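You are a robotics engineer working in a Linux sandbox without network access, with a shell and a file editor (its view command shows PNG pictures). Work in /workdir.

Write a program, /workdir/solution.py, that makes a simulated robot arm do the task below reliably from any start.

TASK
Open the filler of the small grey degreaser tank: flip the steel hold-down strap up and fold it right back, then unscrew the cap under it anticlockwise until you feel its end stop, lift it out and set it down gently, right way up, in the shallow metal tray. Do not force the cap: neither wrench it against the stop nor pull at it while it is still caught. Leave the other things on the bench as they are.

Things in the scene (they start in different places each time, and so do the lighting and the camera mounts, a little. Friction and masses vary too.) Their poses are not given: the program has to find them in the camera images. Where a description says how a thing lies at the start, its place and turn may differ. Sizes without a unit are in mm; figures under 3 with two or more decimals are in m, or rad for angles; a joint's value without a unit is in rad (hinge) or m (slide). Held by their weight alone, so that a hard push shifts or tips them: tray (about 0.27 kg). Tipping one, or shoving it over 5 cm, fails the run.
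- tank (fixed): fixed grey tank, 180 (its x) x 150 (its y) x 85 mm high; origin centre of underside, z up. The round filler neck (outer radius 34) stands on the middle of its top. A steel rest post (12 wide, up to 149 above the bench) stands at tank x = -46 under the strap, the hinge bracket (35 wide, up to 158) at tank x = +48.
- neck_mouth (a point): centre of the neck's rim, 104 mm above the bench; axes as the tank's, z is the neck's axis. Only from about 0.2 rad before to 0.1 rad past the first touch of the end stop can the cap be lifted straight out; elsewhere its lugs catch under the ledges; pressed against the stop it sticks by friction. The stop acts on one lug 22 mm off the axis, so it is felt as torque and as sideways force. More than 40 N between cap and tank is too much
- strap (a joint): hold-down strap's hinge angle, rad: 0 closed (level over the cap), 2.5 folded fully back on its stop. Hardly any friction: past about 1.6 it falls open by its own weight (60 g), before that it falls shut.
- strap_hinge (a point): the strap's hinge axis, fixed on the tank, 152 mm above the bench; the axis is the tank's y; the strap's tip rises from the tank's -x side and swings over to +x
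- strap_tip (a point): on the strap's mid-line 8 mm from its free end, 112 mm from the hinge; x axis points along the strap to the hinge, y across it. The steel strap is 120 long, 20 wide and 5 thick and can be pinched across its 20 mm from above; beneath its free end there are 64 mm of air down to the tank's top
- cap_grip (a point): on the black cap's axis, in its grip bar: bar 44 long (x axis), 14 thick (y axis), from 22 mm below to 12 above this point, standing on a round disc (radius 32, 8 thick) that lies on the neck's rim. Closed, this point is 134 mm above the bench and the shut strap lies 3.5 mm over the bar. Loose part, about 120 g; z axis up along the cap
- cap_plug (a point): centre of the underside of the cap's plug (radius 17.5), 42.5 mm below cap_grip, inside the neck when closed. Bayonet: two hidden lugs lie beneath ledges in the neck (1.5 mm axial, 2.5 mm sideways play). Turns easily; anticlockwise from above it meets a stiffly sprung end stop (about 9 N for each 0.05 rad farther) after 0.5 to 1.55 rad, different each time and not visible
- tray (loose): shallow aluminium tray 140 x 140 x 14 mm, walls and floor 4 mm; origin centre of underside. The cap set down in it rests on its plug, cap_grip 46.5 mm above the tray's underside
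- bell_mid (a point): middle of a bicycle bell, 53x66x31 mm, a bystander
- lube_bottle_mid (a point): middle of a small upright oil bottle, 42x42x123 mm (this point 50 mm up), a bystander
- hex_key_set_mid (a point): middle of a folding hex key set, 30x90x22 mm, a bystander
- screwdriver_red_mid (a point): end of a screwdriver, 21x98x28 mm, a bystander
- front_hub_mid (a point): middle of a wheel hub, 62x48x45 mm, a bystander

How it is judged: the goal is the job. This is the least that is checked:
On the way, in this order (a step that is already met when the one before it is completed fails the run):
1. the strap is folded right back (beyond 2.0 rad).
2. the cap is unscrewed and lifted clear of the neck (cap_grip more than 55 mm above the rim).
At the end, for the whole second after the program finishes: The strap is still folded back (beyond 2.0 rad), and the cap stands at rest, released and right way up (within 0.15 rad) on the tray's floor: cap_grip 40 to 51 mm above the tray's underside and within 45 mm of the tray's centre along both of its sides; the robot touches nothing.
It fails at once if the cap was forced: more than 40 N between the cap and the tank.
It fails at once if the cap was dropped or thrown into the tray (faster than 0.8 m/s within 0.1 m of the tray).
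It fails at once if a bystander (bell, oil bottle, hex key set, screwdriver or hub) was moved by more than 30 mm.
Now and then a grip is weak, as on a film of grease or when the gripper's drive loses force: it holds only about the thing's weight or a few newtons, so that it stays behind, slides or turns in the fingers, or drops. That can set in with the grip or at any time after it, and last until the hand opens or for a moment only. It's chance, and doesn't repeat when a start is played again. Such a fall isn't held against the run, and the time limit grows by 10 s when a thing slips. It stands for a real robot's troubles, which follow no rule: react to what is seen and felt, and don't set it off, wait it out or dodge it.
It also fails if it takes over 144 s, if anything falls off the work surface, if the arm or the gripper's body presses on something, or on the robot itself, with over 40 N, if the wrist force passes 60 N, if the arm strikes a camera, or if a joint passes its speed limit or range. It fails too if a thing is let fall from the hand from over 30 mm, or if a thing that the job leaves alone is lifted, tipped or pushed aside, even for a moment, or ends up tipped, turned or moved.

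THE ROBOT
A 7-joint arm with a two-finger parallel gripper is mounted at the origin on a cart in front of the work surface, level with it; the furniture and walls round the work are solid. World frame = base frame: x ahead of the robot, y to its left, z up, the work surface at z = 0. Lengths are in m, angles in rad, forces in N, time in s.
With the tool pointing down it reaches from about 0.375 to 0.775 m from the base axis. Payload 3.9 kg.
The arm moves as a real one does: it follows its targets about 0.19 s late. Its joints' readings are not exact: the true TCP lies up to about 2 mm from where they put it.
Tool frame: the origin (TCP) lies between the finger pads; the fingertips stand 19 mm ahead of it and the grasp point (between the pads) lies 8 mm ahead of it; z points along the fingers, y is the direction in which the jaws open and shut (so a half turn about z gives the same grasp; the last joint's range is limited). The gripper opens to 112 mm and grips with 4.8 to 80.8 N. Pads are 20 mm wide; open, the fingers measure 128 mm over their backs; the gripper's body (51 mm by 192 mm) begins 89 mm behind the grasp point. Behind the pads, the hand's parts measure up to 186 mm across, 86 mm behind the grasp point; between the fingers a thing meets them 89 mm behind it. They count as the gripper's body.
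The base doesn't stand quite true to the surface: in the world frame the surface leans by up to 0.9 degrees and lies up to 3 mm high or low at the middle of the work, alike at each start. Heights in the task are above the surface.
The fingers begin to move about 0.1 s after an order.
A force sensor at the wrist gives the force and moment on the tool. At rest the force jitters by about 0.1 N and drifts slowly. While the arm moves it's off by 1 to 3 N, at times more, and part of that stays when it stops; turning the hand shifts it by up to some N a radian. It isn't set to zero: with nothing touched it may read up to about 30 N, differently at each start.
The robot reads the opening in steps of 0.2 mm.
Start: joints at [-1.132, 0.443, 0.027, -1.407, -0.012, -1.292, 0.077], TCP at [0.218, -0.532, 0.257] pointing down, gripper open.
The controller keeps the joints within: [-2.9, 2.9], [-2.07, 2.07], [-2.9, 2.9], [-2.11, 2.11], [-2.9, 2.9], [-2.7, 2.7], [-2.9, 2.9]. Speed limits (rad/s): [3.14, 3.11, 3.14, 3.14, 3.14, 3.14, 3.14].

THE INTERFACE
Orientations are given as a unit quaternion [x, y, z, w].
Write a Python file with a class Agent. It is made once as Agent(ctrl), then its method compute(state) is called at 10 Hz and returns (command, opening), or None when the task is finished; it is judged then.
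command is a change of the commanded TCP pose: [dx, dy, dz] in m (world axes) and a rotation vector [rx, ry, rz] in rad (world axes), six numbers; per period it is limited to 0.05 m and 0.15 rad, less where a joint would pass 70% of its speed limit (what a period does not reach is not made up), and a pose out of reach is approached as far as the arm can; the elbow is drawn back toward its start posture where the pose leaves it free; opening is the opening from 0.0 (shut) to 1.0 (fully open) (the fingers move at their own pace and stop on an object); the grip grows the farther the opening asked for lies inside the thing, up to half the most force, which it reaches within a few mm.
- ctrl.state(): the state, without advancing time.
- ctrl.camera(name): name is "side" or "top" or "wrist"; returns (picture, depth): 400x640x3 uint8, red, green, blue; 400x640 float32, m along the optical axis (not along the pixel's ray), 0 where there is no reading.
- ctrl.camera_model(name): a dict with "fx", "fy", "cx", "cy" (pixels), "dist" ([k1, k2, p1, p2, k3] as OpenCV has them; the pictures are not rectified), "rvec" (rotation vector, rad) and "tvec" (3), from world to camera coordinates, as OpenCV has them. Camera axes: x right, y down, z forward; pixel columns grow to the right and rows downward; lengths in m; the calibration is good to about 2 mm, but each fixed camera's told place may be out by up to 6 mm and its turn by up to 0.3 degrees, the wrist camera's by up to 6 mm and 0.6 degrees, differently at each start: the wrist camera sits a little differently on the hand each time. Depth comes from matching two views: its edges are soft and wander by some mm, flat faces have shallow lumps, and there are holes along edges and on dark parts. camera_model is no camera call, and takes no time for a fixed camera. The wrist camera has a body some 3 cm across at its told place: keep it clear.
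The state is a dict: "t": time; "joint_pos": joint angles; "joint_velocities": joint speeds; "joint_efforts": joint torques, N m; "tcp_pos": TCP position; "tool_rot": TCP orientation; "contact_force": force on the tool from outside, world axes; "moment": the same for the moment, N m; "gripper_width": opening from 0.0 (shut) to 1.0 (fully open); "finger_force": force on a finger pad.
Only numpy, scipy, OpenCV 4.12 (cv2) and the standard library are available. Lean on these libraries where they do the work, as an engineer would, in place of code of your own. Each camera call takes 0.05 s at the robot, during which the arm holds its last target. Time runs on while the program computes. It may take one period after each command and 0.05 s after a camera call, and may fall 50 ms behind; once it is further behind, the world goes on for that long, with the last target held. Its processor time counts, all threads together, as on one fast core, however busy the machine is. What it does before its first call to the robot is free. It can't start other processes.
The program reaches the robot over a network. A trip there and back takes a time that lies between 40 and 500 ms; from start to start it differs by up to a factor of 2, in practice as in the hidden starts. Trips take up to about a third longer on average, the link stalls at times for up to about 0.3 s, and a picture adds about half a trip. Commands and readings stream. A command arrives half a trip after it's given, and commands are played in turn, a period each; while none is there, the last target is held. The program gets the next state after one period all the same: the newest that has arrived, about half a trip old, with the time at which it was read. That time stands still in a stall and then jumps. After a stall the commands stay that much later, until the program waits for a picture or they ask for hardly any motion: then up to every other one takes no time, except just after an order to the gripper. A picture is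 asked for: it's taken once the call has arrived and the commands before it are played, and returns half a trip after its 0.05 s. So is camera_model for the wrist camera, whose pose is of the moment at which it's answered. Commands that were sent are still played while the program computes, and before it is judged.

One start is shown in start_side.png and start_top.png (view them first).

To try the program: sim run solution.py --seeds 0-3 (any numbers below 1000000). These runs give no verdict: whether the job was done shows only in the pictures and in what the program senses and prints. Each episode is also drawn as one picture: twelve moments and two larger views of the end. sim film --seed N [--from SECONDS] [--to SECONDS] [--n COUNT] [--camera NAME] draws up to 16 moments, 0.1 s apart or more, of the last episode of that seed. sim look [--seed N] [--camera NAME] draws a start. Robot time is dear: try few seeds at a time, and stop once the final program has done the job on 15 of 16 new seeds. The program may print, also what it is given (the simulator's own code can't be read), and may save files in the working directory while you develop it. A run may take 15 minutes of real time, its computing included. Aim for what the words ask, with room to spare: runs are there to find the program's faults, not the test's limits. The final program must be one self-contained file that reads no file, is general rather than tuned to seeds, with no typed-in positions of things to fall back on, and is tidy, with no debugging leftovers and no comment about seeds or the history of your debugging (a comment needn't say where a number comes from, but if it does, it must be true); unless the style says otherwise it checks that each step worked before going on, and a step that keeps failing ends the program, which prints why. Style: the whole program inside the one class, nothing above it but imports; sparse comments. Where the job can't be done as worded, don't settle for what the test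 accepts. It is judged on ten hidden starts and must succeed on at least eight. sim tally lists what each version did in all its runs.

View /workdir/start_side.png

View /workdir/start_top.png

```bash
cd /workdir; ls -la; sim --help; sim run --help; sim look --help; sim film --help; nproc; python3 -V
```

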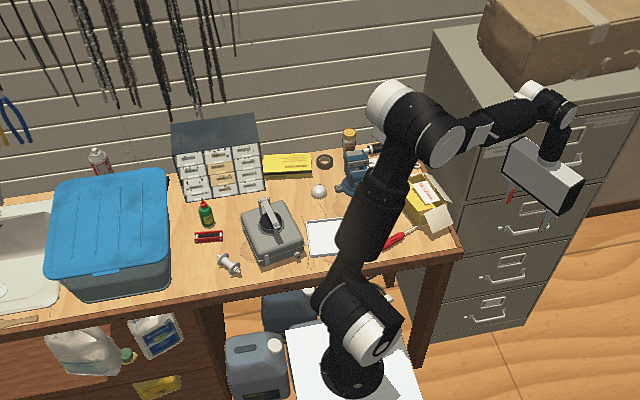

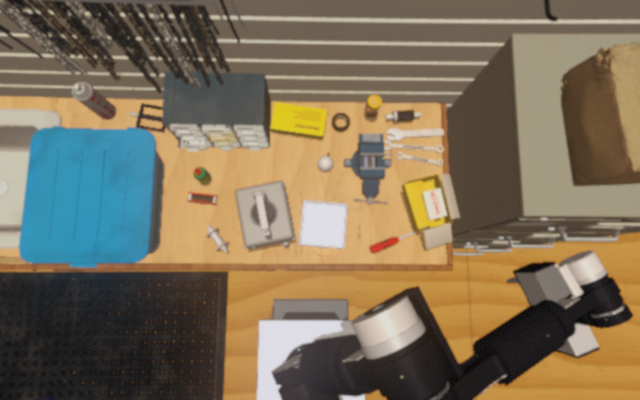

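```text
total 828
drwxr-xr-x  3 agent agent   4096 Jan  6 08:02 .
drwxr-xr-x 23 root  root    4096 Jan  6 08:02 ..
drwxr-xr-x  2 agent agent   4096 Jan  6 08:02 pics
-rw-r--r--  1 agent agent 485048 Jan  1  1970 start_side.png
-rw-r--r--  1 agent agent 347441 Jan  1  1970 start_top.png
usage: sim [-h] {run,look,film,tally} ...

positional arguments:
  {run,look,film,tally}

options:
  -h, --help            show this help message and exit
usage: sim run [-h] [--seeds SEEDS] [--film] program

positional arguments:
  program

options:
  -h, --help     show this help message and exit
  --seeds SEEDS
  --film
usage: sim look [-h] [--seed SEED] [--camera CAMERA]

options:
  -h, --help       show this help message and exit
  --seed SEED
  --camera CAMERA
usage: sim film [-h] [--seed SEED] [--from START] [--to STOP] [--n N]
                [--camera CAMERA]

options:
  -h, --help       show this help message and exit
  --seed SEED
  --from START
  --to STOP
  --n N
  --camera CAMERA
4
Python 3.13.15
```

```bash
cd /workdir; for s in 1 2 3 4 5 6; do sim look --seed $s --camera top; done; ls pics; sim tally
cat > probe0.py <<'E'
import numpy as np, pickle, time
class Agent:
    def __init__(s, ctrl):
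        s.c=ctrl; s.n=0
    def compute(s, st):
        d={'st':st}
        for n in ('top','side','wrist'):
            d[n]=(s.c.camera(n), s.c.camera_model(n))
            print(n,d[n][1], s.c.state()['t'])
        print(st)
        pickle.dump(d,open('d0_%d.pkl'%(time.time()*10),'wb'))
        return None
E
sim run probe0.py --seeds 0-1; ls . pics
```

```text
picture: /workdir/pics/look_1.png
picture: /workdir/pics/look_2.png
picture: /workdir/pics/look_3.png
picture: /workdir/pics/look_4.png
picture: /workdir/pics/look_5.png
picture: /workdir/pics/look_6.png
look_1.png
look_2.png
look_3.png
look_4.png
look_5.png
look_6.png
no runs yet
seed 0: ran (3.08 s)
  peaks (forces smoothed over 0.04 s; joint_speed as a share of its limit): {'wrist_N': 0.02, 'joint_speed': 0.0}
  printed:
    top {'fx': 452.950881161183, 'fy': 452.950881161183, 'cx': 318.95606265422384, 'cy': 198.17845052184333, 'dist': array([0.04149999, 0.        , 0.        , 0.        , 0.        ]), 'rvec': array([ 2.14723258, -2.14043482,  0.17441956]), 'tvec': array([0.01109955, 0.51451019, 1.34988437])} 0.35
    side {'fx': 543.4051706158009, 'fy': 543.4051706158009, 'cx': 317.64964326524944, 'cy': 207.57994916231405, 'dist': array([-0.00423687,  0.        ,  0.        ,  0.        ,  0.        ]), 'rvec': array([ 1.61988825, -1.9958972 ,  0.75454345]), 'tvec': array([0.08360064, 0.42686091, 1.43279205])} 0.85
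    wrist {'fx': 426.40959494623036, 'fy': 426.40959494623036, 'cx': 313.38818418284933, 'cy': 199.53244768099913, 'dist': array([-0.093157,  0.      ,  0.      ,  0.      ,  0.      ]), 'rvec': array([-0.59542317,  3.01352201,  0.37669453]), 'tvec': array([0.02260169, 0.52520404, 0.57444568])} 1.6417
    {'t': 0.0, 'joint_pos': array([-1.13210669,  0.44352755,  0.0275    , -1.40802296, -0.01210161,
           -1.29161421,  0.07701474]), 'joint_velocities': array([-9.35203654e-04, -4.84515022e-04, -7.99466251e-04, -4.18928714e-04,
            9.82408271e-04,  2.33130235e-03,  5.25839824e-05]), 'joint_efforts': array([-4.91421408e-02, -3.31267259e+01, -1.51102335e+00,  1.29613014e+01,
           -7.12618769e-01, -2.66507784e-02,  1.40391163e-02]), 'tcp_pos': array([ 0.21842749, -0.53152801,  0.25682944]), 'tool_rot': array([ 8.30681777e-01, -5.56747056e-01, -5.69988865e-04, -4.19850786e-04]), 'contact_force': array([  5.41578674,  10.23471844, -17.1320262 ]), 'moment': array([ 0.32458507, -0.02094665,  0.08769179]), 'finger_force': 0.0, 'gripper_width': 0.9999821587867975}
seed 1: ran (4.08 s)
  peaks (forces smoothed over 0.04 s; joint_speed as a share of its limit): {'wrist_N': 0.02, 'joint_speed': 0.0}
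  printed:
    top {'fx': 452.950881161183, 'fy': 452.950881161183, 'cx': 318.95606265422384, 'cy': 198.17845052184333, 'dist': array([0.04149999, 0.        , 0.        , 0.        , 0.        ]), 'rvec': array([ 2.13847552, -2.17861434,  0.15281926]), 'tvec': array([0.00410648, 0.48034911, 1.35768152])} 0.4833
    side {'fx': 543.4051706158009, 'fy': 543.4051706158009, 'cx': 317.64964326524944, 'cy': 207.57994916231405, 'dist': array([-0.00423687,  0.        ,  0.        ,  0.        ,  0.        ]), 'rvec': array([ 1.62942311, -2.01781425,  0.74909959]), 'tvec': array([0.07487964, 0.42659153, 1.44878338])} 1.3167
    wrist {'fx': 426.40959494623036, 'fy': 426.40959494623036, 'cx': 313.38818418284933, 'cy': 199.53244768099913, 'dist': array([-0.093157,  0.      ,  0.      ,  0.      ,  0.      ]), 'rvec': array([-0.59542317,  3.01352252,  0.37669366]), 'tvec': array([0.02260713, 0.52520395, 0.57444994])} 2.55
    {'t': 0.0, 'joint_pos': array([-1.13209723,  0.44353622,  0.0274868 , -1.40803237, -0.01209894,
           -1.29158918,  0.07699604]), 'joint_velocities': array([-0.00078597, -0.00010551,  0.00114762,  0.00046395,  0.00111051,
            0.00155665,  0.00034497]), 'joint_efforts': array([-4.70928349e-02, -3.31114771e+01, -1.50369271e+00,  1.29794534e+01,
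           -6.99035347e-01, -2.07941777e-02,  1.38003614e-02]), 'tcp_pos': array([ 0.21842831, -0.53153091,  0.25682143]), 'tool_rot': array([ 8.30686124e-01, -5.56740574e-01, -5.67722339e-04, -4.16965088e-04]), 'contact_force': array([ 1.47593015, -9.88141744, -4.42108004]), 'moment': array([ 0.02662098, -0.00985281,  0.00968467]), 'finger_force': 0.0, 'gripper_width': 0.9999821587867975}
2 run
.:
d0_17992226406.pkl
d0_17992226416.pkl
pics
probe0.py
start_side.png
start_top.png

pics:
look_1.png
look_2.png
look_3.png
look_4.png
look_5.png
look_6.png
```

```bash
cd /workdir; cat > v.py <<'E'
import cv2,numpy as np,pickle,glob
from scipy.spatial.transform import Rotation as R
ims=[cv2.imread(f'pics/look_{i}.png') for i in range(1,7)]
print(ims[0].shape)
ims=[cv2.resize(i[60:300,140:480],None,fx=2,fy=2,interpolation=cv2.INTER_CUBIC) for i in ims]
cv2.imwrite('a.png',np.vstack([np.hstack(ims[i:i+2]) for i in (0,2,4)]))
d=pickle.load(open(sorted(glob.glob('d0*'))[0],'rb'))
rows=[]
for n in ('top','side','wrist'):
    (im,dp),m=d[n]
    Rm=R.from_rotvec(m['rvec']).as_matrix();C=-Rm.T@m['tvec'];print(n,C)
    K=np.array([[m['fx'],0,m['cx']],[0,m['fy'],m['cy']],[0,0,1]])
    u=np.stack(np.meshgrid(np.arange(640),np.arange(400)),-1).astype(np.float32)
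    xy=cv2.undistortPoints(u.reshape(-1,1,2),K,m['dist']).reshape(400,640,2)
    P=(np.dstack([xy,np.ones((400,640))])*dp[...,None])@Rm+C
    z=cv2.applyColorMap(np.clip((P[...,2]+.02)/.2*255,0,255).astype(np.uint8),cv2.COLORMAP_TURBO);z[dp==0]=0
    rows.append(np.hstack([im[...,::-1],z]))
    if n=='wrist':
        T=R.from_quat(d['st']['tool_rot']).as_matrix();print(T.T@(C-d['st']['tcp_pos']));print(T.T@Rm.T);print(T)
cv2.imwrite('b.png',np.vstack(rows))
E
python3 v.py
```

View /workdir/a.png

View /workdir/b.png

```text
(400, 640, 3)
top [0.299282   0.01149587 1.40866936]
side [-0.5936733   0.20308566  1.37581569]
wrist [ 0.26765626 -0.59312017  0.42768164]
[ 0.0754372  -0.02213512 -0.17096522]
[[ 1.04889182e-04 -9.69636416e-01 -2.44551037e-01]
 [ 9.99999279e-01  3.94154466e-04 -1.13390407e-03]
 [ 1.19586557e-03 -2.44550742e-01  9.69635759e-01]]
[[ 3.80079221e-01 -9.24953813e-01 -4.78915374e-04]
 [-9.24952866e-01 -3.80079518e-01  1.32488235e-03]
 [-1.40748090e-03 -6.05861026e-05 -9.99999008e-01]]
```

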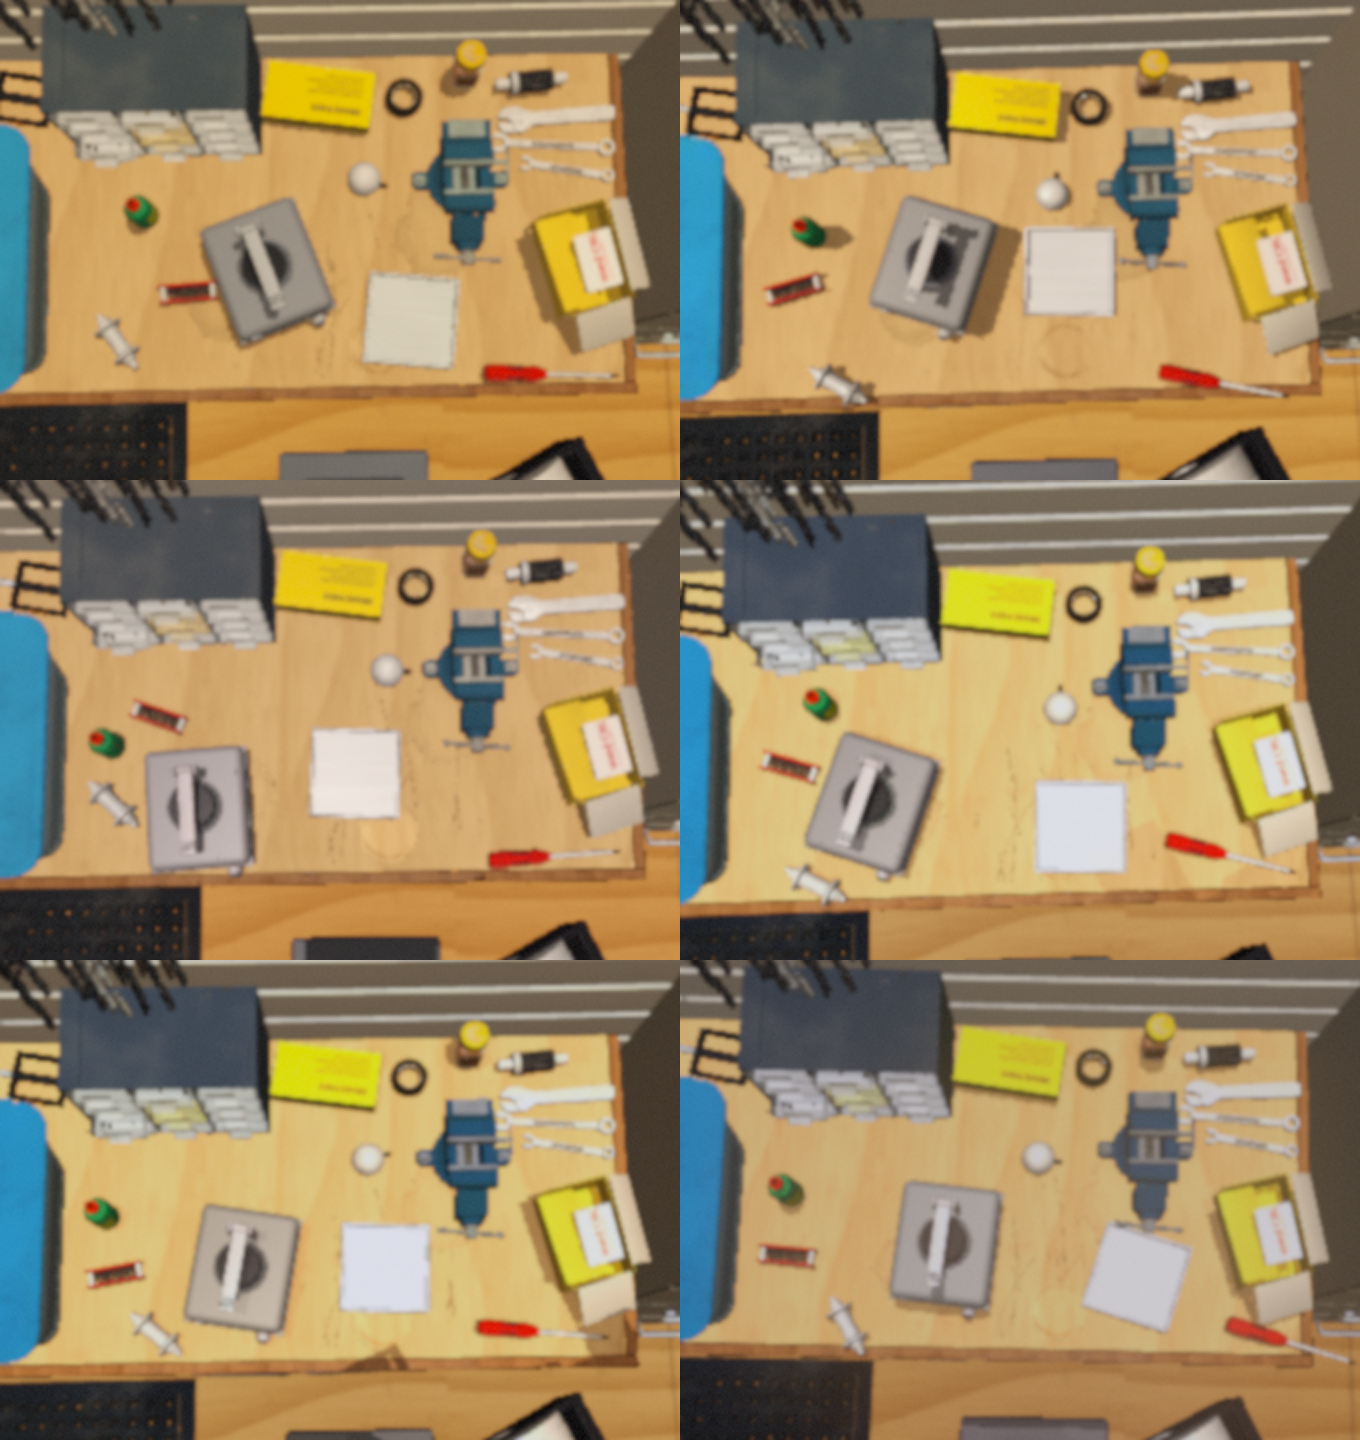

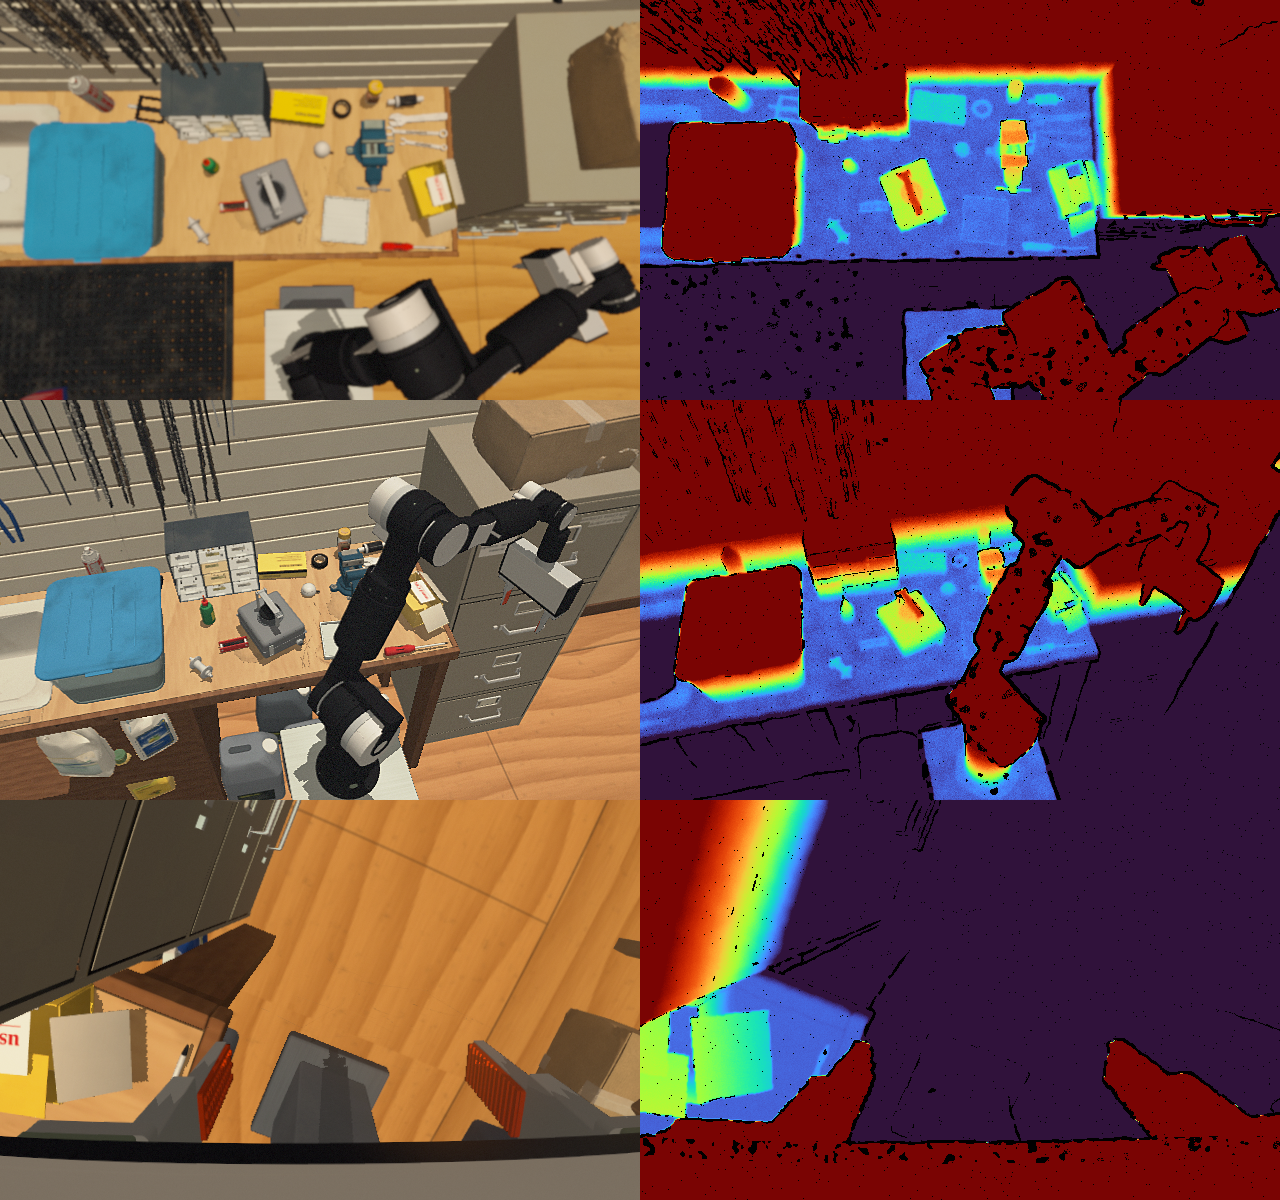

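```bash
cd /workdir; cat > u.py <<'E'
import cv2,numpy as np,pickle,glob
from scipy.spatial.transform import Rotation as R
def cloud(dp,m):
    Rm=R.from_rotvec(m['rvec']).as_matrix();C=-Rm.T@m['tvec']
    K=np.array([[m['fx'],0,m['cx']],[0,m['fy'],m['cy']],[0,0,1]])
    u=np.stack(np.meshgrid(np.arange(640),np.arange(400)),-1).astype(np.float32)
    xy=cv2.undistortPoints(u.reshape(-1,1,2),K,m['dist']).reshape(400,640,2)
    P=(np.dstack([xy,np.ones((400,640))])*dp[...,None])@Rm+C
    P[dp==0]=np.nan
    return P
def col(z,a,b):
    c=cv2.applyColorMap(np.clip(np.nan_to_num((z-a)/(b-a))*255,0,255).astype(np.uint8),cv2.COLORMAP_TURBO);c[np.isnan(z)]=0;return c
E
cat > v.py <<'E'
from u import *
d=pickle.load(open(sorted(glob.glob('d0*'))[0],'rb'))
P=np.vstack([cloud(d[n][0][1],d[n][1]).reshape(-1,3) for n in ('top','side','wrist')]);P=P[~np.isnan(P[:,0])]
H=np.full((240,320),-1.)
i=((1.1-P[:,0])/.005).astype(int);j=((.8-P[:,1])/.005).astype(int);k=(i>=0)&(i<240)&(j>=0)&(j<320)
np.maximum.at(H,(i[k],j[k]),P[k,2]);H[H==-1]=np.nan
im=cv2.resize(col(H,-.05,.7),None,fx=4,fy=4,interpolation=0)
for x in np.arange(0,1.1,.1): y=int((1.1-x)/.005*4);cv2.line(im,(0,y),(1280,y),(255,255,255),1);cv2.putText(im,'%.1f'%x,(0,y),0,.5,(255,255,255))
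for x in np.arange(-.7,.8,.1): y=int((.8-x)/.005*4);cv2.line(im,(y,0),(y,960),(255,255,255),1);cv2.putText(im,'%.1f'%x,(y,20),0,.5,(255,255,255))
cv2.imwrite('a.png',im)
r=[]
for f in sorted(glob.glob('d0*')):
    d=pickle.load(open(f,'rb'));(im,dp),m=d['top'];P=cloud(dp,m)
    r.append(np.hstack([cv2.resize(x[130:270,220:400],None,fx=4,fy=4,interpolation=0) for x in (im[...,::-1],col(P[...,2],-.01,.03))]))
cv2.imwrite('b.png',np.vstack(r))
E
python3 v.py
```

View /workdir/a.png

View /workdir/b.png

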